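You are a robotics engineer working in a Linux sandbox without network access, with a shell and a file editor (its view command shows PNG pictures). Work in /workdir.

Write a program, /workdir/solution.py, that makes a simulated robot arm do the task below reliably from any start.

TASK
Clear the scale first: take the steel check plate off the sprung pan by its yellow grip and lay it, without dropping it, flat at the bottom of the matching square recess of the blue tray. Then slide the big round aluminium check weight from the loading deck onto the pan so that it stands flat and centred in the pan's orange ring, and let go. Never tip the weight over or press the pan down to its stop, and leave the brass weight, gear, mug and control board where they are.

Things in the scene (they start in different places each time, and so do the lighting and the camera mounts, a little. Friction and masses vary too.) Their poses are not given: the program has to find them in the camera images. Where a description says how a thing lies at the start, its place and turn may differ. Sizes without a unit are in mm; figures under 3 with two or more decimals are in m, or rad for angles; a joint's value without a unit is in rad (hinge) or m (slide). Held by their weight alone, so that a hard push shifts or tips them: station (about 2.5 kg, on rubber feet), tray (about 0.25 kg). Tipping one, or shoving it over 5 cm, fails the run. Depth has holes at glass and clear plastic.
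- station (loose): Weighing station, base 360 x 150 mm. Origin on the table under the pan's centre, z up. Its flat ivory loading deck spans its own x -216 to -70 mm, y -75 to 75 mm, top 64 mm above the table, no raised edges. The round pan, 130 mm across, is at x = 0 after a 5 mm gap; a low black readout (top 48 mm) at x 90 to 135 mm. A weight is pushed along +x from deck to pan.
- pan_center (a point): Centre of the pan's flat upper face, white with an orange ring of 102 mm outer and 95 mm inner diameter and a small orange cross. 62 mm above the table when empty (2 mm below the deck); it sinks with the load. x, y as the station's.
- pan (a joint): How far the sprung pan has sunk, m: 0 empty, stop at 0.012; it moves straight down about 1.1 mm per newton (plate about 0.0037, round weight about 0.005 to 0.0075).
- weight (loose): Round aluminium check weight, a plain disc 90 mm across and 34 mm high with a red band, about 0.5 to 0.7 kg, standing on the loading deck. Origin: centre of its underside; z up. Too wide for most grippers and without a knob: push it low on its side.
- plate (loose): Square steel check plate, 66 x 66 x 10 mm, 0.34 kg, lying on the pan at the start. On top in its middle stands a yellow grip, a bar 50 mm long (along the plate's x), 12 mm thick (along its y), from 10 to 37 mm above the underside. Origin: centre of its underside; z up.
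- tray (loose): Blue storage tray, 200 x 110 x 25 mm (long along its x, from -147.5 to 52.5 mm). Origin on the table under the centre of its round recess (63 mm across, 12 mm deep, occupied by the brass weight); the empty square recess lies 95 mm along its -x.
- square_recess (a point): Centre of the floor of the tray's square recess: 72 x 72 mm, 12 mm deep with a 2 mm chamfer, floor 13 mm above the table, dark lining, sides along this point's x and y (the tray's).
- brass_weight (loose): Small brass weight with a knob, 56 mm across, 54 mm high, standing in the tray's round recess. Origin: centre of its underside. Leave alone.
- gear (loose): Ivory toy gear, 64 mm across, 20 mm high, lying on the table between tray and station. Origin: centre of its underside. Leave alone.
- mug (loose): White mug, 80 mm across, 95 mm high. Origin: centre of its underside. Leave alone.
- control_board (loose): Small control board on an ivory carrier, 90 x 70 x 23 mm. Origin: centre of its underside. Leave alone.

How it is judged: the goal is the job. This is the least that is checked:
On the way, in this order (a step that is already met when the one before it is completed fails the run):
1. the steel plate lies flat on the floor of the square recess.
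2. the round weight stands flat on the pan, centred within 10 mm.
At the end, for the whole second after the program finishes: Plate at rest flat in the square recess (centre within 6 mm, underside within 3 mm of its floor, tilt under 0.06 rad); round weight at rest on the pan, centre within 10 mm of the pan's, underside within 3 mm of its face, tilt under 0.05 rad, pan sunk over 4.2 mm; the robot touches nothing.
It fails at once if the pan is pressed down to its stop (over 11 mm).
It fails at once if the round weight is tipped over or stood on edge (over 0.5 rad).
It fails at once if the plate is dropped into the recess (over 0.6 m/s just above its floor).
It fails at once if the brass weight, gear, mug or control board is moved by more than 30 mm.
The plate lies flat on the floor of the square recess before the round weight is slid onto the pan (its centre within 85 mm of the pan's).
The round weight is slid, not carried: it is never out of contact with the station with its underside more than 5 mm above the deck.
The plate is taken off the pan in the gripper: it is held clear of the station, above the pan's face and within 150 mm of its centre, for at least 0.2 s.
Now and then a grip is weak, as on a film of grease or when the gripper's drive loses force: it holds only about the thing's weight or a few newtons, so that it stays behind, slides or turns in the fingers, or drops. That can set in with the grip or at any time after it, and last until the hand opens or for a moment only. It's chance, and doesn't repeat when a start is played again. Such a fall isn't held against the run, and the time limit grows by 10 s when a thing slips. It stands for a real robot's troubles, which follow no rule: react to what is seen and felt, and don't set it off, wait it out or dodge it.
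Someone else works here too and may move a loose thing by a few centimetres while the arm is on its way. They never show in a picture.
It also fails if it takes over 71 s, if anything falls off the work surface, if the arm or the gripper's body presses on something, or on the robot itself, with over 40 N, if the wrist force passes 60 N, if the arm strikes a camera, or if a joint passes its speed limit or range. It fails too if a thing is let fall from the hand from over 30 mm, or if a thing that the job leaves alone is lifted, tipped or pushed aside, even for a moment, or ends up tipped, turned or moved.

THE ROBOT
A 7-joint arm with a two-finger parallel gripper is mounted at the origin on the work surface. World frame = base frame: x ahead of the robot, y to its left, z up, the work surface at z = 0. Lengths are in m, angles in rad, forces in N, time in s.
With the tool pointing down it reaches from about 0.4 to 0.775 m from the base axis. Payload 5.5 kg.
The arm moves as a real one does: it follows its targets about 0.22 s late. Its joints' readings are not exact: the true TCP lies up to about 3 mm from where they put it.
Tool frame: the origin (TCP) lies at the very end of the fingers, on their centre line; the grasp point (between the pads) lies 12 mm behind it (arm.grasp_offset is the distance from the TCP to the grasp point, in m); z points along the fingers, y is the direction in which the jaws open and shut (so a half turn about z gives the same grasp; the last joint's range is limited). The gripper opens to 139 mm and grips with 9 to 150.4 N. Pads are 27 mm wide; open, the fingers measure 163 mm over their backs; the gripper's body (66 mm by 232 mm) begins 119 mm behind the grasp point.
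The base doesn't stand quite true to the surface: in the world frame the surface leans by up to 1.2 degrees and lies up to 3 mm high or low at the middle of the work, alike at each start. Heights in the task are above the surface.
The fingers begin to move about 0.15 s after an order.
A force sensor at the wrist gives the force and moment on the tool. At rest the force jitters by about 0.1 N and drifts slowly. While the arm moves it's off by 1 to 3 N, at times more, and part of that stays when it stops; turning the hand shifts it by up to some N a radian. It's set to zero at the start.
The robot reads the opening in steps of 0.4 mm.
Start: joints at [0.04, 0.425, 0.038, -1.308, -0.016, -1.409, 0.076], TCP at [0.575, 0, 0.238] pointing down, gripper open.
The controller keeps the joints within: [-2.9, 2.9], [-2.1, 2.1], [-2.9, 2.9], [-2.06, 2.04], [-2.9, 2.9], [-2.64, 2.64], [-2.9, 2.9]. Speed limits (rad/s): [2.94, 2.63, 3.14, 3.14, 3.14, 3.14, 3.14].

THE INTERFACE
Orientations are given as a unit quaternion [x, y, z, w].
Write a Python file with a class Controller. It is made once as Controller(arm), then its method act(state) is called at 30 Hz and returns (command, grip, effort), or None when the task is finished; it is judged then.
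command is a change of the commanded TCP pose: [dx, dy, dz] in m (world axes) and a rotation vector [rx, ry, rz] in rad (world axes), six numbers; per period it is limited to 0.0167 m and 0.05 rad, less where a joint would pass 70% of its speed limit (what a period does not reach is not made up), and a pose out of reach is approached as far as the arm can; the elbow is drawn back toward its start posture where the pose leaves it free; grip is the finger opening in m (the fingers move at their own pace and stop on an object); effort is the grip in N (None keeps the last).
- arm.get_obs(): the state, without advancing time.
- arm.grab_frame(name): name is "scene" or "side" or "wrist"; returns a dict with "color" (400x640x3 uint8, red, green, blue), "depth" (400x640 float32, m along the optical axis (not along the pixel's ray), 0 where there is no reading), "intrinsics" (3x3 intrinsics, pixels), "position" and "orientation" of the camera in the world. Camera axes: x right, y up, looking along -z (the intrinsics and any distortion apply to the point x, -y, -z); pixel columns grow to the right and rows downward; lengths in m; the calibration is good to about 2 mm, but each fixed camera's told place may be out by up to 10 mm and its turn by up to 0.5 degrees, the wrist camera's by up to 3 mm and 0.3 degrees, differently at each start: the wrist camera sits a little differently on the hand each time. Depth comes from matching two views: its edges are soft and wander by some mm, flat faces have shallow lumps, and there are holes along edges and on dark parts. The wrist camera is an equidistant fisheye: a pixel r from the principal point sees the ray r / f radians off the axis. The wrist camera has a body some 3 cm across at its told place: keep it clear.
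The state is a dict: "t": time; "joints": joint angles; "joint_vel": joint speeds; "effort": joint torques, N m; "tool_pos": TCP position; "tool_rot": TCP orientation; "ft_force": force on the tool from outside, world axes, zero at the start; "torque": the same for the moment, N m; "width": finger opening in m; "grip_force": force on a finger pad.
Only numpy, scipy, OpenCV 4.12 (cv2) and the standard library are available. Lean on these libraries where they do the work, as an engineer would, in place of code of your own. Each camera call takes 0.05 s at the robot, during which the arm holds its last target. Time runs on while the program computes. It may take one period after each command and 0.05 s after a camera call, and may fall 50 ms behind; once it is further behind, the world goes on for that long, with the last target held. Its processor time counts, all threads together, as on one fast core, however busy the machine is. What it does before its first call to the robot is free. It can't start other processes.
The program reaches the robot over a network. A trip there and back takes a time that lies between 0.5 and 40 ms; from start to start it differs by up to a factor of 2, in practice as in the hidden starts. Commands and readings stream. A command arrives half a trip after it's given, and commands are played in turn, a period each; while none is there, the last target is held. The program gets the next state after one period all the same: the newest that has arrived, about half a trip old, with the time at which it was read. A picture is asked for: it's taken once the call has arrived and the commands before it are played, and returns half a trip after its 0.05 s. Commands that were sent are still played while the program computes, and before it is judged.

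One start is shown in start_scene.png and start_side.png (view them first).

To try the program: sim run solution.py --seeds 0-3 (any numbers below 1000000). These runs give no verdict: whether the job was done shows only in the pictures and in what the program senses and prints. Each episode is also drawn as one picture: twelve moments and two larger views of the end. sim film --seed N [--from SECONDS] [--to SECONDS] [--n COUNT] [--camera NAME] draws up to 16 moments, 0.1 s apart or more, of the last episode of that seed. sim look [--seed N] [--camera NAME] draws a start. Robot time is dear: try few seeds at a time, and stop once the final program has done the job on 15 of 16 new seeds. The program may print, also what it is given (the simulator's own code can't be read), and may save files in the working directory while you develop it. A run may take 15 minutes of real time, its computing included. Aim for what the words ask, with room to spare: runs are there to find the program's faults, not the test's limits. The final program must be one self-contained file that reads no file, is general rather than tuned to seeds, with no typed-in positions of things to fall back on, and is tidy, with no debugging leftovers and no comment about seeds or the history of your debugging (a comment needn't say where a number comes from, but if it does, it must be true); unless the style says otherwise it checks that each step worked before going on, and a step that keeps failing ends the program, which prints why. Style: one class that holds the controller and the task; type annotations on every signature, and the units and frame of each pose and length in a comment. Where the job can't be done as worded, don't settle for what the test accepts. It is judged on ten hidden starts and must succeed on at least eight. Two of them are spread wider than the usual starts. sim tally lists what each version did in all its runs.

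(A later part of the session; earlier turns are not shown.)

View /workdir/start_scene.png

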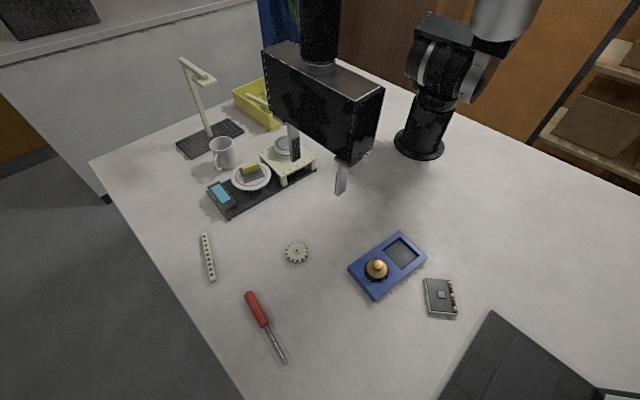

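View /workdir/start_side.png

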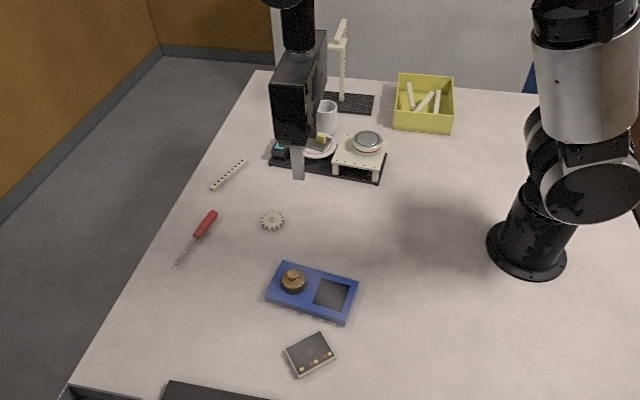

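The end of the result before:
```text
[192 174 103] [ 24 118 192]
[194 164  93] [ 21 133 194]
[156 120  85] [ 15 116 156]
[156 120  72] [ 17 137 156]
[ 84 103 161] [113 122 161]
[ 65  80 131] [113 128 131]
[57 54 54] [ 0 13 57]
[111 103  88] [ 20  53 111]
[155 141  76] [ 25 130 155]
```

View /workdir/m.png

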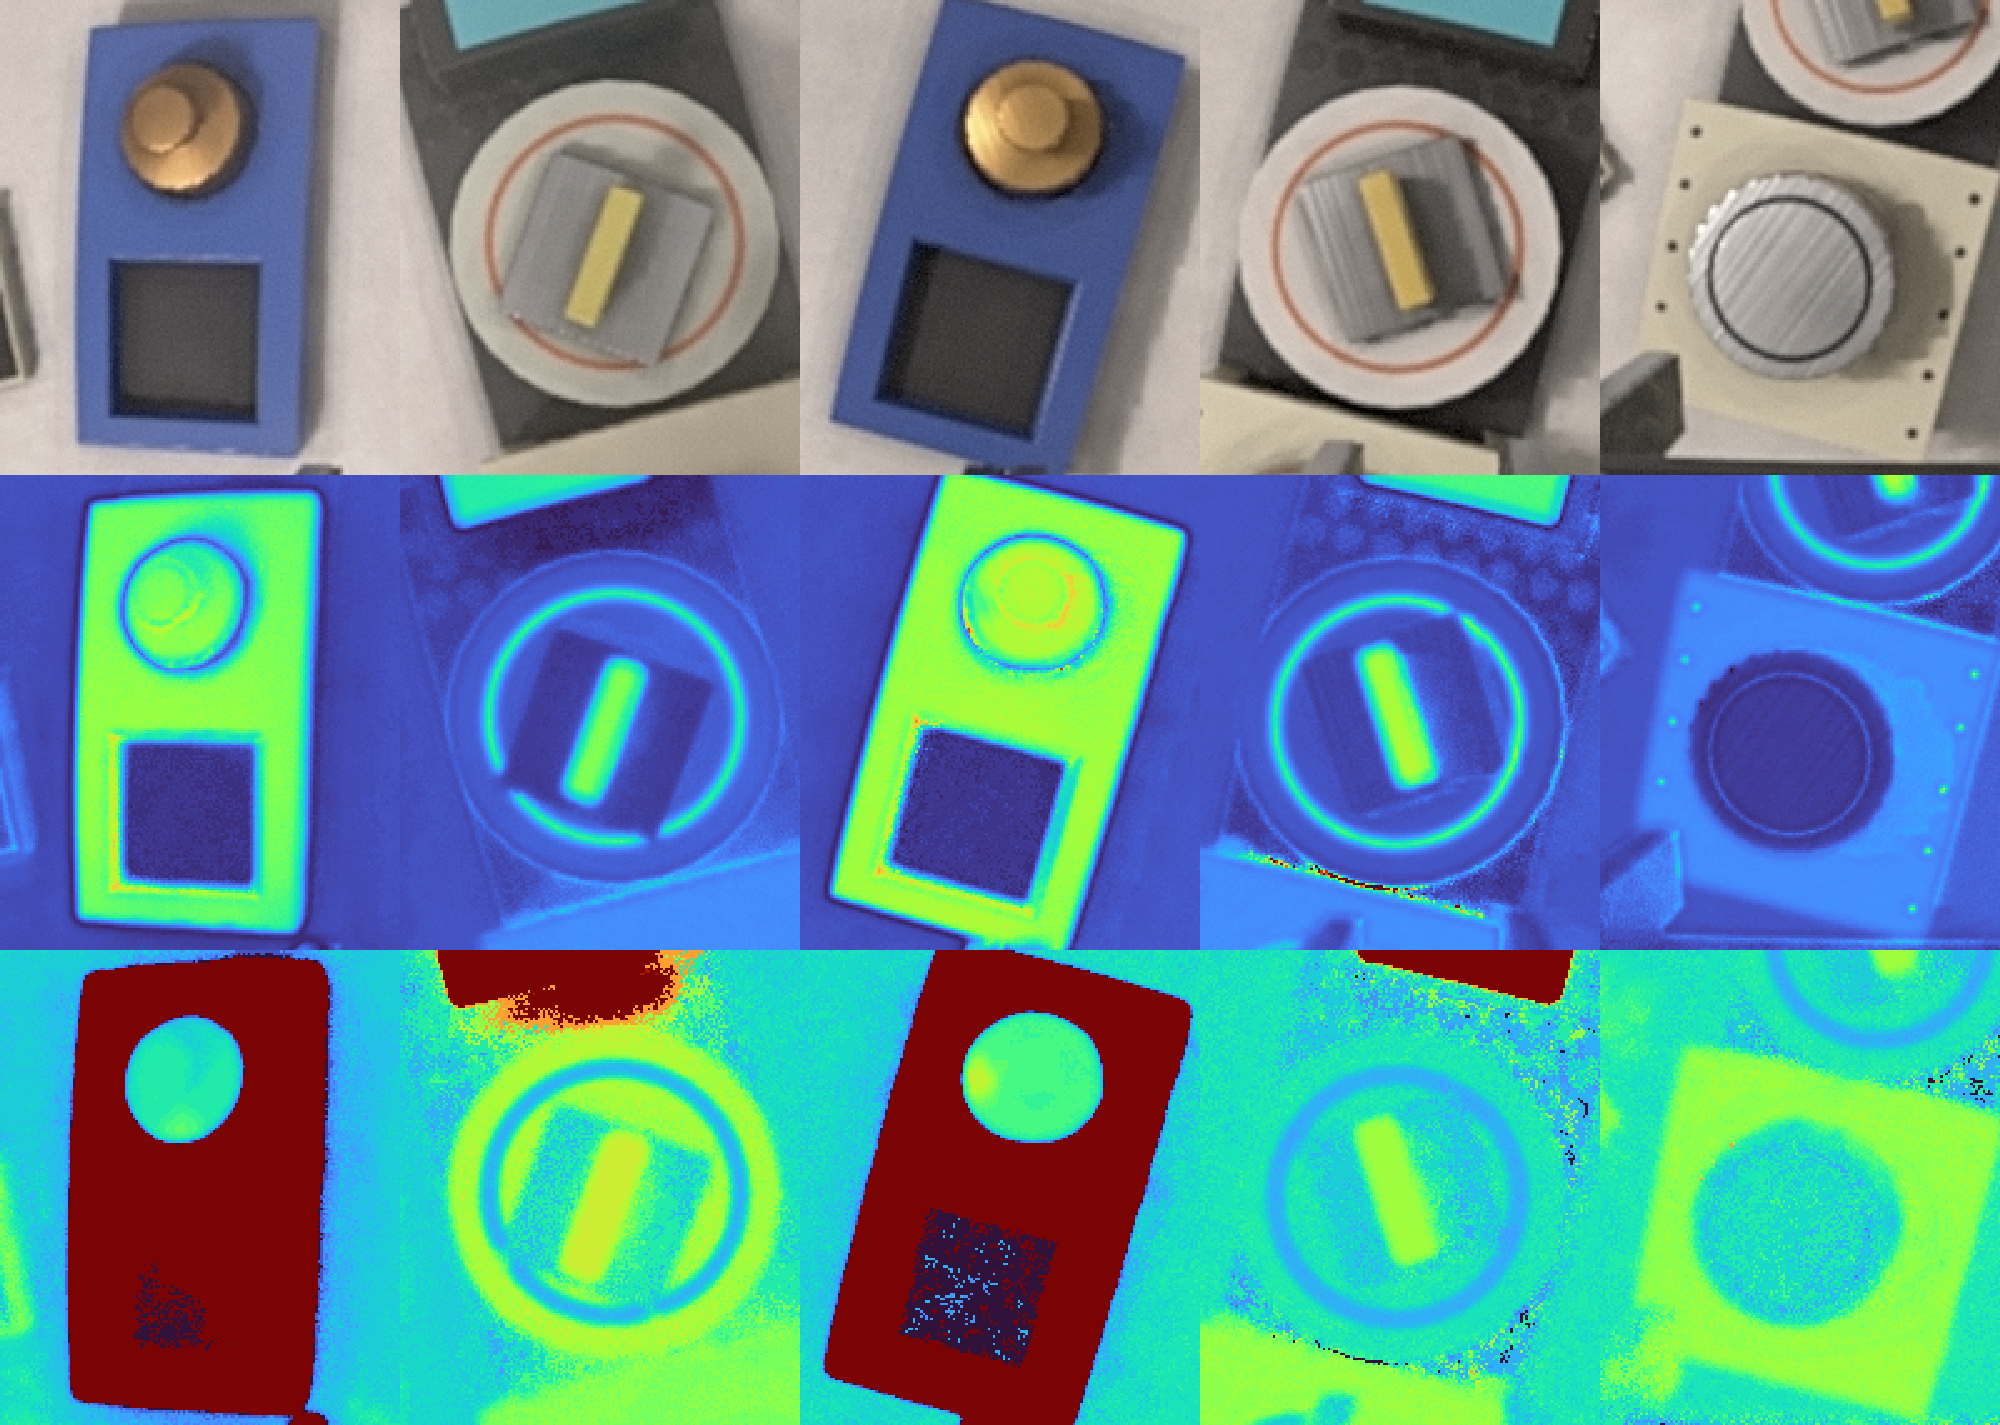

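```bash
cd /workdir; cat > k.py <<'E'
import pickle,numpy as np,glob
from scipy.spatial.transform import Rotation as R
from scipy.optimize import least_squares
np.set_printoptions(precision=4,suppress=True,linewidth=150)
rec,log=pickle.load(open(sorted(glob.glob('data/p*'))[0],'rb'))
for n,f,o in rec:
    if n=='wrist': print(o['tool_pos'],np.hypot(*o['tool_pos'][:2]).round(3),o['joints'])
E
python3 k.py
```

```text
[0.575  0.0001 0.2385] 0.575 [ 0.0396  0.4248  0.0377 -1.3083 -0.0155 -1.4088  0.0764]
[ 0.4501 -0.0001  0.2997] 0.45 [ 0.1135  0.1551 -0.0378 -1.5153  0.0058 -1.4719  0.0759]
[0.4498 0.169  0.2001] 0.481 [ 0.4157  0.2508  0.0261 -1.6605 -0.0075 -1.2308  0.4443]
[0.5303 0.1692 0.1504] 0.557 [ 0.3655  0.4434  0.0144 -1.5214 -0.0073 -1.1763  0.3818]
[ 0.5303 -0.1691  0.1501] 0.557 [-0.1981  0.4639 -0.0659 -1.4985  0.0322 -1.1799 -0.2705]
[ 0.4001 -0.1701  0.1996] 0.435 [-0.2008  0.1968 -0.1367 -1.7401  0.0282 -1.2073 -0.345 ]
```

```bash
cd /workdir; cat > solution.py <<'E'
"""Move the check plate from the scale to the tray, then slide the round weight onto the pan.

Lengths are in m, angles in rad, forces in N, times in s. A pose is a 4x4 matrix. Frames:
  world  the robot's base frame.
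  table  the world frame leaned and raised onto the work surface, fitted anew in each picture.
         Poses, points and heights are in this frame unless their comment names another.
  hand   at the TCP; z up along the fingers, y along the jaws' travel, x toward the camera.
  plate  at the centre of the plate's underside; z up, x along the grip.
  recess at the centre of the square recess's floor; z up, x toward the brass weight.
"""
from __future__ import annotations

from typing import Any, Callable, Generator, Optional, Sequence

import cv2
import numpy as np
from scipy.optimize import least_squares
from scipy.spatial.transform import Rotation

Command = tuple[np.ndarray, float, float]  # pose change (m, rad, world), opening (m), grip (N)
Steps = Generator[Command, None, Any]
Shape = Callable[[np.ndarray, np.ndarray], np.ndarray]  # x, y (m) to signed distance (m)

# The things (m; heights above the table, or above the thing's underside for its own parts).
DECK_HEIGHT = 0.064
PAN_HEIGHT = 0.062
PAN_RADIUS = 0.065
WEIGHT_RADIUS = 0.045
WEIGHT_THICKNESS = 0.034
PLATE_THICKNESS = 0.010
GRIP_TOP = 0.037
GRIP_THICKNESS = 0.012
TRAY_HEIGHT = 0.025
RECESS_FLOOR = 0.013

# The robot.
PERIOD = 1 / 30  # s
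TOOL_IN_HAND = np.diag([1.0, -1.0, -1.0, 1.0])  # tool pose in the hand frame; its own inverse
CAMERA_AHEAD = 0.069  # m, the wrist camera's x in the hand frame
PAD_AHEAD = 0.0135  # m, the pads' front edge, x in the hand frame
PICTURE_ROWS = 270  # the rows below these show only the gripper's body
INNER_REACH = 0.40  # m from the base axis, with the hand upright
WRIST_LENGTH = 0.40  # m, roughly, from the TCP up to the wrist

# The way the job is done.
SURVEY_PLACES = ((0.47, 0.0), (0.56, 0.0), (0.40, 0.15), (0.40, -0.15))  # m, TCP x, y
SURVEY_HEIGHT = 0.29  # m, TCP
TRAVEL_HEIGHT = 0.135  # m, TCP with the hand empty: above everything in the job
GRASP_HEIGHT = 0.016  # m, TCP z in the plate frame
CARRY_CLEARANCE = 0.025  # m under the plate, more than it can slide down between the pads
PUSH_HEIGHT = DECK_HEIGHT + 0.007  # m, TCP
GRASP_OPENING = 0.070  # m
RELEASE_OPENING = 0.036  # m
PUSH_OPENING = 0.050  # m: the two fingertips cradle the weight and keep it on course
CRADLE = PAD_AHEAD + float(np.sqrt(WEIGHT_RADIUS**2 - (PUSH_OPENING / 2) ** 2))  # m, hand x
GRIP_EFFORT = 50.0  # N
ATTEMPTS = 4

# The height map for carrying: its first cell (m, x, y), cell size (m) and size (cells).
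MAP_CORNER = np.array([0.2, -0.55])
MAP_CELL = 0.005
MAP_SIZE = (140, 220)


class Controller:
    """Runs the job as a generator that yields one command each period."""

    def __init__(self, arm: Any) -> None:
        self.arm = arm
        self.state: dict[str, Any] = arm.get_obs()
        self.table = np.eye(4)  # pose of the table frame in the world
        self.target = self._hand_in_world()  # commanded hand pose, world
        self.opening = GRASP_OPENING  # m, commanded
        self.height_map = np.zeros(MAP_SIZE, np.float32)  # m
        self.lens_rays: Optional[np.ndarray] = None  # per pixel, camera frame, at unit depth
        self.view: dict[str, np.ndarray] = {}  # the latest picture, see _look
        self.recess = np.eye(4)  # pose, as last seen
        self.plate = np.eye(4)  # pose, as last seen
        self.pan = np.zeros(2)  # m, x, y of its centre, as last seen
        self.steps = self._job()

    def act(self, state: dict[str, Any]) -> Optional[Command]:
        self.state = state
        try:
            return next(self.steps, None)
        except RuntimeError as reason:
            self._say(f"giving up: {reason}")
            return None

    def _say(self, text: str) -> None:
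        print(f"{self.state['t']:5.1f} s  {text}")

    # ------------------------------------------------------------------ the job

    def _job(self) -> Steps:
        yield from self._survey()
        yield from self._store_plate()
        yield from self._load_weight()
        self._say("done")

    def _survey(self) -> Steps:
        """Look from high up until the tray, the pan and the plate have all been seen."""
        missing = {"tray": self._see_tray, "pan": self._see_pan, "plate": self._see_plate}
        for x, y in SURVEY_PLACES:
            yield from self._travel(self._pose((x, y, SURVEY_HEIGHT)))
            self._look()
            self._update_height_map()
            missing = {name: see for name, see in missing.items() if not see(None)}
            if not missing:
                return
        raise RuntimeError(f"cannot find the {' or the '.join(missing)}")

    def _store_plate(self) -> Steps:
        """Pick the plate up from wherever it lies until it is seen flat in the recess."""
        yield from self._inspect_plate()
        for _ in range(ATTEMPTS + 1):
            held = yield from self._pick_plate()
            if held is not None:
                held = yield from self._carry_plate(held)
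            if held is not None:
                yield from self._insert_plate(held)
            yield from self._release()
            yield from self._inspect_plate()
            if self._see_tray(self.recess) and self._is_seated(self.plate):
                self._say("the plate lies in the recess")
                return
        raise RuntimeError("the plate would not go into the recess")

    def _inspect_plate(self) -> Steps:
        """Find the plate and end with the camera straight above it."""
        for _ in range(ATTEMPTS):
            spot = self._pose((*self.plate[:2, 3], TRAVEL_HEIGHT), self._jaw_yaw(self.plate))
            yield from self._travel(spot @ self._pose((-CAMERA_AHEAD / 2, 0, 0)))
            self._look()
            self._update_height_map()
            if not self._see_plate(None):
                yield from self._survey()
            elif np.linalg.norm(self.plate[:2, 3] - spot[:2, 3]) < 0.02:
                return
        raise RuntimeError("cannot get a close look at the plate")

    def _pick_plate(self) -> Steps:
        """Grip the plate and lift it clear. Returns its pose in the hand frame, or None."""
        self.opening = GRASP_OPENING
        for _ in range(ATTEMPTS):
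            yield from self._move(self._grasp_pose() @ self._pose((0, 0, 0.036)))
            aimed = self.plate[:3, 3].copy()
            self._look()
            if not self._see_plate(aimed):
                self._say("the plate is no longer under the hand")
                return None
            if np.linalg.norm(self.plate[:3, 3] - aimed) < 0.005:
                break
        if not (yield from self._move(self._grasp_pose(), speed=0.05, guard=5.0)):
            self._say("the fingers met something on the way down to the grip")
            return None
        self._look()
        aimed = self.plate[:3, 3].copy()
        if not self._see_plate(aimed) or np.linalg.norm(self.plate[:3, 3] - aimed) > 0.008:
            self._say("the grip is not between the fingers")
            return None
        yield from self._set_opening(0.0)
        if not self._holds_grip():
            self._say("the fingers did not close on the grip")
            return None
        gripped = self._see_held_plate()
        support = self.plate[2, 3]  # m, height of what the plate rests on
        yield from self._move(self._pose((0, 0, 0.016)) @ self._hand(), speed=0.06)
        held = self._see_held_plate()
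        if held is None or gripped is None or self._has_slipped(gripped, held):
            self._say("the plate slipped as it was lifted")
            if held is not None:
                drop = max(self.plate[2, 3] - support - 0.002, 0.0)  # m
                yield from self._move(self._pose((0, 0, -drop)) @ self._hand(), 0.03, guard=4.0)
            return None
        return held

    def _carry_plate(self, held: np.ndarray) -> Steps:
        """Bring the plate over the recess. `held` and the result: plate pose, hand frame."""
        for _ in range(ATTEMPTS):
            start = self._hand()
            via, height = self._plan_carry(start[:2, 3], self.recess[:2, 3])
            goal = self._place_pose(held, height - RECESS_FLOOR)
            raised = start.copy()
            raised[2, 3] = goal[2, 3]
            if raised[2, 3] > start[2, 3] + 0.002:
                yield from self._move(raised, settle=False)
            yield from self._move(goal, via=via, carrying=True)
            held = self._see_held_plate()
            if held is None:
                self._say("the plate was lost on the way")
                return None
            if not self._see_tray(self.recess):
                raise RuntimeError("the tray is no longer in sight")
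            if np.linalg.norm(self.recess[:2, 3] - self.plate[:2, 3]) < 0.02:
                return held
        raise RuntimeError("cannot bring the plate over the recess")

    def _insert_plate(self, held: np.ndarray) -> Steps:
        """Line the plate up just above the tray and lower it until the floor carries it."""
        hover = TRAY_HEIGHT - RECESS_FLOOR + 0.010  # m, plate's underside above the floor
        for _ in range(ATTEMPTS + 2):
            yield from self._move(self._place_pose(held, hover), speed=0.12, guard=8.0)
            held = self._see_held_plate()
            if held is None:
                self._say("the plate slipped out above the tray")
                return
            if not self._see_tray(self.recess):
                continue
            offset = np.linalg.inv(self.recess) @ self.plate
            if np.linalg.norm(offset[:2, 3]) > 0.003:
                continue
            if (yield from self._move(self._place_pose(held, 0.004), speed=0.025, guard=4.0)):
                yield from self._move(self._place_pose(held, -0.004), speed=0.006, guard=2.5)
            held = self._see_held_plate()
            if held is None or self.plate[2, 3] < RECESS_FLOOR + 0.004:
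                return
            self._say("the plate caught on the rim")
            yield from self._move(self._pose((0, 0, 0.012)) @ self._hand(), speed=0.06)
        self._say("letting go of the plate on the tray to grip it afresh")
        rest = self._place_pose(held, TRAY_HEIGHT - RECESS_FLOOR)
        yield from self._move(rest, speed=0.02, guard=4.0)

    def _release(self) -> Steps:
        """Open the fingers and draw them straight up."""
        yield from self._set_opening(max(self.opening, RELEASE_OPENING))
        yield from self._move(self._hand() @ self._pose((0, 0, 0.035)), settle=False)

    def _load_weight(self) -> Steps:
        """Push the weight toward the pan's centre until it is seen standing there."""
        self.opening = PUSH_OPENING
        weight = yield from self._inspect_station()
        for _ in range(ATTEMPTS):
            yield from self._push_weight(weight)
            raised = self._hand()
            raised[2, 3] = TRAVEL_HEIGHT
            yield from self._move(raised, settle=False)
            weight = yield from self._inspect_station()
            error = float(np.linalg.norm(weight[:2] - self.pan))  # m
            sunk = PAN_HEIGHT - weight[2]  # m
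            self._say(f"weight {error * 1e3:.1f} mm off centre, pan sunk {sunk * 1e3:.1f} mm")
            if error < 0.004 and sunk > 0.003:
                return
        raise RuntimeError("the weight would not stand in the middle of the pan")

    def _inspect_station(self) -> Steps:
        """See pan and weight in one picture. Returns the centre of the weight's underside (m)."""
        for behind, height in ((0.12, 0.19), (0.16, 0.28), (0.06, 0.28)):  # m, TCP from the pan
            yield from self._travel(self._pose((self.pan[0] - behind, self.pan[1], height)))
            self._look()
            weight = self._see_weight() if self._see_pan(self.pan) else None
            if weight is not None:
                return weight
        raise RuntimeError("cannot find the pan and the weight")

    def _push_weight(self, weight: np.ndarray) -> Steps:
        """Come down behind the weight (m, underside's centre) and slide it to the pan's centre."""
        for _ in range(ATTEMPTS):
            start = self._push_pose(weight[:2], self.pan - weight[:2], gap=0.012)
            above = self._pose((0, 0, WEIGHT_THICKNESS + 0.005)) @ start
            yield from self._travel(above)
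            self._look()
            self._see_pan(self.pan)
            seen = self._see_weight()
            if seen is None:
                break
            moved = np.linalg.norm(seen[:2] - weight[:2])  # m
            weight = seen
            if moved < 0.005:
                break
        if not (yield from self._move(start, speed=0.06, guard=5.0)):
            self._say("the fingers met something on the way down behind the weight")
            return
        self._look()
        seen = self._see_weight()
        if seen is not None and np.linalg.norm(seen[:2] - weight[:2]) > 0.008:
            self._say("the weight has been moved")
            return

        course = (self.pan - weight[:2]) / np.linalg.norm(self.pan - weight[:2])
        # Stages: the distance left to the pan's centre (m) and the speed (m/s). The weight's
        # rear edge steps off the deck about 25 mm short of the centre, so that part is slow.
        bias = np.zeros(2)  # m, x, y: where the weight is seen less where the cradle should hold it
        for left, speed in ((0.090, 0.05), (0.040, 0.04), (0.012, 0.015), (0.0, 0.02)):
            if (self.pan - weight[:2]) @ course < left + 0.003:
                continue
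            aim = self.pan - left * course  # m, x, y
            if not (yield from self._move(self._push_pose(aim - bias, course), speed, guard=12.0)):
                self._say("the weight is stuck")
                break
            self._look()
            self._see_pan(self.pan)
            seen = self._see_weight()
            if seen is not None:
                bias += seen[:2] - aim
                weight = seen
                if np.linalg.norm(bias) > 0.015:
                    self._say("the weight has left the fingers")
                    break
        yield from self._move(self._pose((*(-0.008 * course), 0)) @ self._hand(), speed=0.05)

    # ------------------------------------------------------------------ where the hand goes

    @staticmethod
    def _pose(position: Sequence[float], yaw: float = 0.0) -> np.ndarray:
        """An upright pose at `position` (m), turned by `yaw` (rad) about z."""
        pose = np.eye(4)
        pose[:2, :2] = [[np.cos(yaw), -np.sin(yaw)], [np.sin(yaw), np.cos(yaw)]]
        pose[:3, 3] = position
        return pose

    @staticmethod
    def _yaw(pose: np.ndarray) -> float:
        return float(np.arctan2(pose[1, 0], pose[0, 0]))

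    @staticmethod
    def _tilt(pose: np.ndarray) -> float:
        return float(np.arccos(min(pose[2, 2], 1.0)))

    @staticmethod
    def _wrap(angle: float, period: float) -> float:
        return (angle + period / 2) % period - period / 2

    @staticmethod
    def _leaned(normal: np.ndarray, origin: np.ndarray) -> np.ndarray:
        """The pose at `origin` (m) whose z is turned the shortest way onto `normal`."""
        pose = np.eye(4)
        pose[:3, :3] = Rotation.align_vectors([normal], [[0, 0, 1]])[0].as_matrix()
        pose[:3, 3] = origin
        return pose

    def _jaw_yaw(self, plate: np.ndarray) -> float:
        """Of the two hand yaws (rad) that fit the grip, the nearer to straight ahead."""
        yaw = self._yaw(self._hand()) / 4
        return yaw + self._wrap(self._yaw(plate) - yaw, np.pi)

    def _grasp_pose(self) -> np.ndarray:
        turn = self._jaw_yaw(self.plate) - self._yaw(self.plate)
        return self.plate @ self._pose((0, 0, GRASP_HEIGHT), turn)

    def _place_pose(self, held: np.ndarray, above: float) -> np.ndarray:
        """Hand pose that puts the plate (`held`, hand frame) `above` (m) the recess's floor."""
        yaw = self._yaw(self.recess)
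        turn = self._wrap(yaw, np.pi / 2) - yaw
        return self.recess @ self._pose((0, 0, above), turn) @ np.linalg.inv(held)

    def _push_pose(self, centre: np.ndarray, course: np.ndarray, gap: float = 0.0) -> np.ndarray:
        """Hand pose `gap` (m) short of cradling a weight at `centre` (m, x, y) along `course`."""
        course = course / np.linalg.norm(course)
        tip = centre - (CRADLE + gap) * course  # m, x, y
        yaw = float(np.arctan2(course[1], course[0]))
        if abs(yaw) > 2.0:  # beyond the wrist's range: push with the fingers' other edge
            yaw = self._wrap(yaw, np.pi)
        # Close to the base the wrist has to stay further out than the fingertips.
        lean = max(INNER_REACH - np.linalg.norm(tip), 0.0) / WRIST_LENGTH  # rad
        up = np.append(lean * tip / np.linalg.norm(tip), 1.0)
        return self._leaned(up, np.append(tip, PUSH_HEIGHT)) @ self._pose((0, 0, 0), yaw)

    def _plan_carry(self, start: np.ndarray, goal: np.ndarray) -> tuple[np.ndarray, float]:
        """The way from `start` to `goal` (m, x, y) that passes over the fewest things.

        Returns its middle control point (m, x, y) and the height (m) for the plate's underside.
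        """
        heights = self.height_map.copy()
        own_cell = ((start - MAP_CORNER) / MAP_CELL).astype(int)
        own = cv2.circle(np.zeros(MAP_SIZE, np.uint8), own_cell[::-1].tolist(), 10, 1, -1) > 0
        heights[own] = 0.0  # the plate itself, as it lay there
        swept = cv2.dilate(heights, cv2.getStructuringElement(cv2.MORPH_ELLIPSE, (23, 23)))
        share = np.linspace(0, 1, 40)[:, None]
        along = goal - start
        best = (np.inf, (start + goal) / 2, 0.0)
        for bow in np.linspace(-0.6, 0.6, 13):
            via = (start + goal) / 2 + bow * np.array([-along[1], along[0]])
            path = (1 - share) ** 2 * start + 2 * share * (1 - share) * via + share**2 * goal
            cells = np.clip((path - MAP_CORNER) / MAP_CELL, 0, np.subtract(MAP_SIZE, 1))
            below = swept[tuple(cells.astype(int).T)]  # m
            length = np.linalg.norm(np.diff(path, axis=0), axis=1).sum()  # m
            cost = length * (1 + 2 * np.mean(below > 0.008)) + 5 * below.max()
            if cost < best[0] and np.linalg.norm(path[10:30], axis=1).min() > INNER_REACH:
                best = (cost, via, float(below.max()))
        return best[1], max(best[2], TRAY_HEIGHT) + CARRY_CLEARANCE

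    def _is_seated(self, plate: np.ndarray) -> bool:
        offset = np.linalg.inv(self.recess) @ plate
        centred = np.abs(offset[:2, 3]).max() < 0.006
        return bool(centred and abs(offset[2, 3]) < 0.003 and self._tilt(offset) < 0.06)

    def _has_slipped(self, before: np.ndarray, now: np.ndarray) -> bool:
        """Compare two poses of the plate in the hand frame."""
        change = np.linalg.inv(before) @ now
        return bool(np.linalg.norm(change[:3, 3]) > 0.004 or self._tilt(change) > 0.12)

    # ------------------------------------------------------------------ motion

    def _hand_in_world(self) -> np.ndarray:
        tool = np.eye(4)
        tool[:3, :3] = Rotation.from_quat(self.state["tool_rot"]).as_matrix()
        tool[:3, 3] = self.state["tool_pos"]
        return tool @ TOOL_IN_HAND

    def _hand(self) -> np.ndarray:
        return np.linalg.inv(self.table) @ self._hand_in_world()

    def _holds_grip(self) -> bool:
        return bool(abs(self.state["width"] - GRIP_THICKNESS) < 0.004)

    def _step(self, pose: np.ndarray) -> Command:
        """The command that takes the target toward `pose` (hand, world) in one period."""
        shift = pose[:3, 3] - self.target[:3, 3]
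        turn = Rotation.from_matrix(pose[:3, :3] @ self.target[:3, :3].T).as_rotvec()
        shift *= 0.016 / max(np.linalg.norm(shift), 0.016)
        turn *= 0.048 / max(np.linalg.norm(turn), 0.048)
        self.target[:3, 3] += shift
        self.target[:3, :3] = Rotation.from_rotvec(turn).as_matrix() @ self.target[:3, :3]
        return np.append(shift, turn), self.opening, GRIP_EFFORT

    def _move(self, goal: np.ndarray, speed: float = 0.25, guard: float = 15.0,
              via: Optional[np.ndarray] = None, settle: bool = True,
              carrying: bool = False) -> Steps:
        """Move the hand to the pose `goal` at up to `speed` (m/s), bowed toward `via` (m, x, y).

        Stops and returns False if the wrist force changes by `guard` (N), or if the hand is
        `carrying` the plate and loses it.
        """
        start, end = self.target.copy(), self.table @ goal  # world
        middle = (start[:3, 3] + end[:3, 3]) / 2  # m, world
        if via is not None:
            middle[:2] = via
        length = np.linalg.norm(middle - start[:3, 3]) + np.linalg.norm(end[:3, 3] - middle)
        turn = Rotation.from_matrix(end[:3, :3] @ start[:3, :3].T).as_rotvec()
        cruise = max(length / speed, np.linalg.norm(turn) / 1.0, PERIOD)  # s
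        ramp = max(int(min(cruise, 0.1 + speed) / PERIOD), 1)  # periods
        shares = np.cumsum(np.convolve(np.ones(int(np.ceil(cruise / PERIOD))), np.ones(ramp)))
        shares = np.append(shares / shares[-1], np.ones(36 if settle else 0))
        free_force = np.array(self.state["ft_force"])
        for share in shares:
            pose = np.eye(4)
            pose[:3, :3] = Rotation.from_rotvec(share * turn).as_matrix() @ start[:3, :3]
            pose[:3, 3] = ((1 - share) ** 2 * start[:3, 3] + 2 * share * (1 - share) * middle
                           + share**2 * end[:3, 3])
            yield self._step(pose)
            if (np.linalg.norm(self.state["ft_force"] - free_force) > guard
                    or (carrying and not self._holds_grip())):
                yield from self._halt()
                return False
            error = np.linalg.norm(self.state["tool_pos"] - end[:3, 3])  # m
            if share == 1.0 and error < 0.002 and np.abs(self.state["joint_vel"]).max() < 0.012:
                return True
        if settle and error > 0.004:  # out of reach: the arm's own target stayed behind too
            self.target = self._hand_in_world()
        return True

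    def _halt(self) -> Steps:
        """Take the target back to where the hand is, and let the arm come to rest."""
        here = self._hand_in_world()
        for _ in range(10):
            yield self._step(here)

    def _travel(self, goal: np.ndarray) -> Steps:
        """Move the empty hand to the pose `goal`, going across only above the things."""
        start = np.linalg.inv(self.table) @ self.target
        far = np.linalg.norm(goal[:2, 3] - start[:2, 3]) > 0.05
        stops = []
        for pose in (start, goal):
            if far and pose[2, 3] < TRAVEL_HEIGHT - 0.01:
                stops.append(self._pose((0, 0, TRAVEL_HEIGHT - pose[2, 3])) @ pose)
        for pose in (*stops, goal):
            if not (yield from self._move(pose, speed=0.3, settle=pose is goal)):
                raise RuntimeError("the hand struck something")

    def _set_opening(self, opening: float) -> Steps:
        """Order an opening (m) and wait until the fingers stand still."""
        self.opening = opening
        widths = []
        while len(widths) < 10 or (np.ptp(widths[-4:]) > 0.0005 and len(widths) < 75):
            yield self._step(self.target)
            widths.append(self.state["width"])

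    # ------------------------------------------------------------------ pictures

    def _look(self) -> None:
        """Take a wrist picture, refit the table frame and fill self.view with:

        camera   the camera's pose
        lens     its intrinsics (pixels)
        rays     per pixel, its ray at unit depth
        points   per pixel, what it sees (m)
        hidden   per pixel, whether it shows the gripper or has no depth
        colour   per pixel, red, green and blue as shares of the table's
        """
        frame = self.arm.grab_frame("wrist")
        self.state = self.arm.get_obs()
        lens = np.asarray(frame["intrinsics"])
        if self.lens_rays is None:
            row, column = np.mgrid[:PICTURE_ROWS, :frame["depth"].shape[1]]
            right, up = (column - lens[0, 2]) / lens[0, 0], (lens[1, 2] - row) / lens[1, 1]
            angle = np.maximum(np.hypot(right, up), 1e-9)
            stretch = np.tan(angle) / angle
            self.lens_rays = np.dstack([right * stretch, up * stretch, -np.ones_like(angle)])
            self.lens_rays = self.lens_rays.astype(np.float32)
        depth = frame["depth"][:PICTURE_ROWS]
        known = cv2.blur((depth > 0).astype(np.float32), (5, 5))
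        depth = np.where(depth > 0, depth, cv2.blur(depth, (5, 5)) / np.maximum(known, 0.01))
        local = self.lens_rays * depth[..., None]  # m, camera frame
        camera = np.eye(4)  # world
        camera[:3, :3] = Rotation.from_quat(frame["orientation"]).as_matrix()
        camera[:3, 3] = frame["position"]

        x, y, z = cv2.split(cv2.transform(local, (np.linalg.inv(self._hand_in_world()) @ camera)[:3]))
        outward = np.abs(y) - self.state["width"] / 2  # m, beyond the pads' faces
        fingers = (np.abs(x) < 0.018) & (z > -0.002) & (outward > 0.002) & (outward < 0.04)
        hidden = self._grow(fingers | (z > 0.07) & (known > 0.2) & (depth < 0.19), 3) | (known < 0.2)

        sparse = cv2.transform(local[::6, ::6], (np.linalg.inv(self.table) @ camera)[:3])
        terms = np.dstack([sparse[..., :2], np.ones(sparse.shape[:2])])
        plane = np.zeros(3)
        for band in (0.012, 0.006, 0.003, 0.002):  # m
            on_table = np.abs(terms @ plane - sparse[..., 2]) < band
            plane = np.linalg.lstsq(terms[on_table], sparse[..., 2][on_table], rcond=None)[0]
        self.table = self.table @ self._leaned(np.array([-plane[0], -plane[1], 1.0]),
                                               np.array([0.0, 0.0, plane[2]]))

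        camera = np.linalg.inv(self.table) @ camera
        colour = frame["color"][:PICTURE_ROWS].astype(np.float32)
        self.view = {
            "camera": camera,
            "lens": lens,
            "rays": cv2.transform(self.lens_rays, camera[:3, :3]),
            "points": cv2.transform(local, camera[:3]),
            "hidden": hidden,
            "colour": colour / np.median(colour[::6, ::6][on_table], axis=0),
        }

    @staticmethod
    def _grow(mask: np.ndarray, pixels: int) -> np.ndarray:
        return cv2.dilate(mask.astype(np.uint8), np.ones((2 * pixels + 1,) * 2, np.uint8)) > 0

    def _update_height_map(self) -> None:
        points = self.view["points"][::2, ::2][~self._grow(self.view["hidden"], 4)[::2, ::2]]
        cells = np.floor((points[:, :2] - MAP_CORNER) / MAP_CELL).astype(int)
        inside = np.all((cells >= 0) & (cells < MAP_SIZE), axis=1)
        cells = tuple(cells[inside].T)
        self.height_map[cells] = 0.0
        np.maximum.at(self.height_map, cells, points[inside, 2])

    @staticmethod
    def _box(x: np.ndarray, y: np.ndarray, half_x: float, half_y: float) -> np.ndarray:
        return np.maximum(np.abs(x) - half_x, np.abs(y) - half_y)

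    def _tray_shape(self, x: np.ndarray, y: np.ndarray) -> np.ndarray:
        """The tray's top face, recess frame; the square's edge is taken halfway up its chamfer."""
        holes = np.minimum(self._box(x, y, 0.037, 0.037), np.hypot(x - 0.095, y) - 0.0325)
        return np.maximum(self._box(x - 0.0475, y, 0.100, 0.055), -holes)

    def _grip_shape(self, x: np.ndarray, y: np.ndarray) -> np.ndarray:
        return self._box(x, y, 0.025, GRIP_THICKNESS / 2)

    def _pan_shape(self, x: np.ndarray, y: np.ndarray) -> np.ndarray:
        return np.hypot(x, y) - PAN_RADIUS

    def _weight_shape(self, x: np.ndarray, y: np.ndarray) -> np.ndarray:
        return np.hypot(x, y) - WEIGHT_RADIUS

    def _match_shape(self, shape: Shape, size: float, labels: np.ndarray, window: np.ndarray,
                     span: float, yaws: Sequence[float]) -> np.ndarray:
        """Template search for a flat `shape` that reaches up to `size` (m) from its origin.

        `labels` is per pixel: 1 on the thing, -1 beside it, 0 unknown. The search covers `span`
        (m) about the origin of the pose `window`, in its x-y plane. Returns x, y (m) and yaw
        (rad) in the window's frame.
        """
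        cell = size / 25  # m
        reach, half = int(span / cell), 30  # cells
        axis = np.arange(-reach - half, reach + half + 1) * cell
        x, y = np.meshgrid(axis, axis, indexing="ij")
        to_camera = np.linalg.inv(self.view["camera"]) @ window
        right, up, back = cv2.split(cv2.transform(np.dstack([x, y]), to_camera[:3, [0, 1, 3]]))
        radius = np.maximum(np.hypot(right, up), 1e-9)
        lens = self.view["lens"]
        scale = np.arctan2(radius, -back) / radius
        column, row = lens[0, 2] + lens[0, 0] * scale * right, lens[1, 2] - lens[1, 1] * scale * up
        plan = cv2.remap(labels, column.astype(np.float32), row.astype(np.float32), cv2.INTER_LINEAR)

        x, y = np.mgrid[-half:half + 1, -half:half + 1] * cell
        best = (-np.inf, np.zeros(3))
        for yaw in yaws:
            cos, sin = np.cos(yaw), np.sin(yaw)
            distance = shape(cos * x + sin * y, cos * y - sin * x)
            template = np.where(distance < 0, 1.0, -1.0 * (distance < 5 * cell))
            scores = cv2.matchTemplate(plan, template.astype(np.float32), cv2.TM_CCORR)
            _, score, _, (j, i) = cv2.minMaxLoc(scores)
            if score > best[0]:
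                best = (score, np.array([(i - reach) * cell, (j - reach) * cell, yaw]))
        return best[1]

    def _locate(self, shape: Shape, size: float, mask: np.ndarray, hidden: np.ndarray,
                window: np.ndarray, span: float, yaws: Sequence[float] = (0.0,),
                wall: float = 0.0) -> tuple[np.ndarray, float]:
        """Find a top face as in _match_shape, then fit it to the visible outline of `mask`.

        The mask may include the thing's side down to `wall` (m) below the face. Returns the
        face's pose and the length (m) of the outline that agrees with it.
        """
        labels = np.where(hidden, 0, np.where(mask, 1, -1)).astype(np.float32)
        guess = self._match_shape(shape, size, labels, window, span, yaws)
        cross = cv2.getStructuringElement(cv2.MORPH_CROSS, (3, 3))
        edge = cv2.morphologyEx(mask.astype(np.uint8), cv2.MORPH_GRADIENT, cross) > 0
        rays = self.view["rays"][edge & ~self._grow(hidden, 1)] @ window[:3, :3]
        eye = (np.linalg.inv(window) @ self.view["camera"])[:3, 3]  # m, window frame
        levels = np.array([0.0, -wall / 2, -wall])[:, None]  # m
        points = eye[:2] + ((levels - eye[2]) / rays[:, 2])[..., None] * rays[:, :2]

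        def misfit(fit: np.ndarray, outline: np.ndarray) -> np.ndarray:
            x, y = outline[..., 0] - fit[0], outline[..., 1] - fit[1]
            cos, sin = np.cos(fit[2]), np.sin(fit[2])
            return shape(cos * x + sin * y, cos * y - sin * x).min(axis=0)

        for gate in (0.009, 0.004):  # m
            points = points[:, np.abs(misfit(guess, points)) < gate]
            if points.shape[1] < 20:
                return window, 0.0
            guess = least_squares(misfit, guess, args=(points,), loss="soft_l1", f_scale=0.001,
                                  x_scale=(1, 1, 1 / size), max_nfev=12, gtol=1e-12).x
        pixel = eye[2] / self.view["lens"][0, 0]  # m; the edge mask is two pixels wide
        agreeing = np.count_nonzero(np.abs(misfit(guess, points)) < 0.002 + pixel) * pixel / 2
        return window @ self._pose((*guess[:2], 0), guess[2]), float(agreeing)

    def _see_tray(self, expected: Optional[np.ndarray]) -> bool:
        """Update self.recess from the picture; `expected` is its pose, if roughly known."""
        red, _, blue = cv2.split(self.view["colour"])
        height = self.view["points"][..., 2]
        hidden = self.view["hidden"] | self._grow(height > TRAY_HEIGHT + 0.007, 2)
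        face = (blue > 1.5 * red) & (blue - red > 0.12) & (height > 0.018) & ~hidden
        if np.count_nonzero(face) < 500:
            return False
        mask = blue - red > np.median((blue - red)[face]) / 2
        if expected is None:
            centre = np.median(self.view["points"][face], axis=0)
            window, yaws = self._pose((*centre[:2], TRAY_HEIGHT)), np.arange(0, 2 * np.pi, 0.1)
        else:
            window = self._pose((*expected[:2, 3], TRAY_HEIGHT), self._yaw(expected))
            yaws = np.arange(-0.7, 0.71, 0.07)
        top, outline = self._locate(self._tray_shape, 0.13, mask, hidden, window, 0.12, yaws)
        if outline < 0.2:
            return False
        self.recess = self._pose((0, 0, RECESS_FLOOR - TRAY_HEIGHT)) @ top
        return True

    def _see_pan(self, expected: Optional[np.ndarray]) -> bool:
        """Update self.pan from the picture; `expected` is its centre (m, x, y), if known."""
        height = self.view["points"][..., 2]
        centre, span = (self.view["camera"][:2, 3], 0.45) if expected is None else (expected, 0.1)
        hidden = self.view["hidden"] | self._grow(height > DECK_HEIGHT + 0.018, 1)
        face, outline = self._locate(self._pan_shape, PAN_RADIUS, height > 0.040, hidden,
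                                     self._pose((*centre, PAN_HEIGHT - 0.004)), span)
        if outline < 0.16:
            return False
        self.pan = face[:2, 3]
        return True

    def _see_weight(self) -> Optional[np.ndarray]:
        """The centre (m) of the round weight's underside, if it is seen near the pan."""
        points, hidden = self.view["points"], self.view["hidden"]
        cut = DECK_HEIGHT + 0.013  # m, a height that the weight's side spans on deck and pan alike
        centre, top, span = self.pan, DECK_HEIGHT + WEIGHT_THICKNESS, 0.22  # m
        for _ in range(2):  # once more with the top's measured height
            face, outline = self._locate(self._weight_shape, WEIGHT_RADIUS, points[..., 2] > cut,
                                         hidden, self._pose((*centre, top)), span, wall=top - cut)
            centre, span = face[:2, 3], 0.01
            middle = np.hypot(points[..., 0] - centre[0], points[..., 1] - centre[1]) < 0.025
            if outline < 0.12 or np.count_nonzero(middle & ~hidden) < 100:
                return None
            top = float(np.median(points[..., 2][middle & ~hidden]))
            if not cut < top < DECK_HEIGHT + WEIGHT_THICKNESS + 0.008:
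                return None
        return np.append(centre, top - WEIGHT_THICKNESS)

    def _see_plate(self, expected: Optional[np.ndarray]) -> bool:
        """Update self.plate from the picture; `expected` is its position (m), if known."""
        red, green, blue = cv2.split(self.view["colour"])
        points, hidden = self.view["points"], self.view["hidden"]
        yellowness = green - blue
        yellow = (blue < 0.72 * green) & (green > 0.8 * red) & (yellowness > 0.12) & ~hidden
        count, blobs, stats, _ = cv2.connectedComponentsWithStats(yellow.astype(np.uint8))
        best = (0.035, None)
        for index in np.flatnonzero(stats[1:, cv2.CC_STAT_AREA] > 40) + 1:
            blob = blobs == index
            own = points[blob]
            centre = np.median(own[own[:, 2] > np.percentile(own[:, 2], 90) - 0.008], axis=0)
            if np.percentile(np.linalg.norm(own - centre, axis=1), 90) > 0.05:
                continue
            if expected is not None and np.linalg.norm(centre - expected) > 0.09:
                continue
            face = self._plate_face(centre, ~hidden & ~self._grow(yellow, 3))
            if face is None:
                continue
            mask = self._grow(blob, 3) & (yellowness > np.percentile(yellowness[blob], 75) / 2)
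            window = face @ self._pose((0, 0, GRIP_TOP - PLATE_THICKNESS))
            top, outline = self._locate(self._grip_shape, 0.025, mask, hidden, window, 0.025,
                                        np.arange(0, np.pi, 0.13), GRIP_TOP - PLATE_THICKNESS)
            if outline > best[0]:
                best = (outline, top @ self._pose((0, 0, -GRIP_TOP)))
        if best[1] is None:
            return False
        self.plate = best[1]
        return True

    def _plate_face(self, grip: np.ndarray, usable: np.ndarray) -> Optional[np.ndarray]:
        """A pose on the plate's top face under `grip` (m, a point on top of the grip), if any."""
        points = self.view["points"][::2, ::2][usable[::2, ::2]] - grip
        points = points[np.linalg.norm(points, axis=1) < 0.043]
        if len(points) < 30:
            return None
        corners = points[np.random.default_rng(0).integers(len(points), size=(3, 150))]
        normals = np.cross(corners[1] - corners[0], corners[2] - corners[0])
        normals /= np.maximum(np.linalg.norm(normals, axis=1, keepdims=True), 1e-12)
        offsets = np.sum(normals * corners[0], axis=1)  # m
        fits = np.abs(points @ normals.T - offsets) < 0.0015
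        fits &= np.abs(np.abs(offsets) - (GRIP_TOP - PLATE_THICKNESS)) < 0.007
        face = points[fits[:, fits.sum(axis=0).argmax()]]
        if len(face) < max(25, 0.4 * len(points)):
            return None
        middle = face.mean(axis=0)
        normal = np.linalg.svd(face - middle, full_matrices=False)[2][2]
        normal *= np.sign(normal[2])
        if normal[2] > np.cos(0.05):  # level, as far as the depth can tell
            normal = np.array([0.0, 0.0, 1.0])
        return self._leaned(normal, grip + (middle @ normal) * normal)

    def _see_held_plate(self) -> Optional[np.ndarray]:
        """Take a picture. Returns the plate's pose in the hand frame, None if it is not held."""
        self._look()
        hand = self._hand()
        if not self._holds_grip() or not self._see_plate(hand[:3, 3]):
            return None
        held = np.linalg.inv(hand) @ self.plate
        return held @ self._pose((0, 0, 0), -self._yaw(held))  # the pads square the grip
E
cat > off.py <<'E'
import pickle,glob,time,sys,numpy as np,cv2
cv2.setNumThreads(1)
np.set_printoptions(precision=1,suppress=True,linewidth=170)
from solution import *
class Arm:
    def get_obs(s): return s.o
    def grab_frame(s,n): return s.f
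class C(Controller):
    def _locate(s,*a,**k):
        r=super()._locate(*a,**k); s.ol.append(round(r[1]*1e3)); return r
def run(frames):
    a=Arm(); a.o=frames[0][1]; c=C(a)
    for i,(f,o) in enumerate(frames):
        a.f,a.o=f,o; T=[time.process_time()]; c._look(); T.append(time.process_time()); out=f"{i} t={o['t']:.1f} "
        c.ol=[]; out+=f"tray {c.recess[:2,3]*1e3} {np.degrees(c._yaw(c.recess)):.1f}" if c._see_tray(None) else 'tray -'; out+=f' {c.ol}'; T.append(time.process_time())
        c.ol=[]; out+=f" | pan {c.pan*1e3}" if c._see_pan(None) else ' | pan -'; out+=f' {c.ol}'; T.append(time.process_time())
        c.ol=[]; out+=f" | plate {c.plate[:3,3]*1e3} {np.degrees(c._yaw(c.plate))%180:.1f} {c._tilt(c.plate):.2f}" if c._see_plate(None) else ' | plate -'; out+=f' {c.ol}'; T.append(time.process_time())
        c.ol=[]; w=c._see_weight(); out+=f" | w {None if w is None else w*1e3} {c.ol}"; T.append(time.process_time())
        print(out,(np.diff(T)*1e3).round().astype(int))
if __name__=='__main__':
  for fn in sys.argv[1:]:
    rec=pickle.load(open(fn,'rb'))[0]; print(fn)
    run([(f,o) for n,f,o in rec if n=='wrist'])
E
OMP_NUM_THREADS=1 python3 off.py data/p*
```

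```text
data/p0_11834.pkl
0 t=0.2 tray [566.7 278.7] -3.1 [594] | pan [ 621.3 -179.4] [326] | plate [ 613.8 -177.    58.6] 161.3 0.00 [66, 78] | w None [59] [45 86 36 96 23]
1 t=2.1 tray [566.1 278.6] -3.2 [626] | pan [ 620.7 -179.7] [338] | plate [ 614.2 -178.1   58.6] 159.3 0.00 [99, 60] | w [ 465.  -210.8   65.2] [231, 229] [ 9 59 21 66 40]
2 t=4.0 tray [566.3 280. ] -3.1 [710] | pan [ 620.8 -178.7] [254] | plate [ 610.  -157.9   58.4] 162.1 0.00 [42] | w [ 465.6 -210.8   65.3] [166, 160] [ 8 67 24 36 36]
3 t=5.9 tray [566.5 280.1] -3.1 [858] | pan [ 620.9 -179. ] [232] | plate [ 613.5 -179.3   58.3] 164.3 0.00 [73] | w None [42] [ 9 69 30 54 25]
4 t=8.1 tray [566.7 263.6] -3.7 [250] | pan [ 622.6 -180. ] [366] | plate [ 615.5 -176.2   58.7] 160.1 0.00 [106] | w None [56] [ 7 76 32 41 23]
5 t=10.0 tray - [196] | pan [ 622.  -180.5] [195] | plate [ 617.6 -175.2   58.7] 164.4 0.00 [59] | w [ 466.9 -211.3   65.3] [254, 253] [10 77 31 39 42]
data/p1_12145.pkl
0 t=0.2 tray [ 562.9 -149.1] -15.9 [643] | pan [595.7 182.9] [274] | plate [600.3 181.5  58.3] 9.4 0.00 [69] | w None [0] [29 73 25 40 12]
1 t=2.2 tray [ 562.3 -151.4] -15.5 [745] | pan [595.5 183.3] [314] | plate [598.  179.1  58.1] 21.6 0.00 [65] | w [466.7 218.7  64.7] [228, 226] [ 8 70 30 49 45]
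2 t=4.0 tray [ 561.5 -149.2] -16.0 [346] | pan [595.  183.9] [355] | plate [597.9 181.   58.5] 17.7 0.00 [98, 40, 53] | w [465.8 219.9  65.1] [250, 249] [ 11  76  33 141  45]
3 t=5.9 tray [ 562.3 -149.2] -15.8 [354] | pan [595.1 184.1] [371] | plate [598.9 182.7  58.3] 17.7 0.00 [58, 107] | w None [47] [11 80 40 93 29]
4 t=8.2 tray [ 564.6 -151.6] -15.8 [806] | pan [597.6 181.8] [210] | plate [602.1 175.2  58.2] 15.5 0.00 [63] | w None [26] [12 84 30 48 24]
5 t=10.0 tray [ 478.5 -128.9] -15.6 [330] | pan [596.7 180.9] [203] | plate [600.4 173.8  58.1] 16.3 0.00 [16, 68] | w [467.9 218.2  64.7] [144, 137] [12 77 31 83 47]
```

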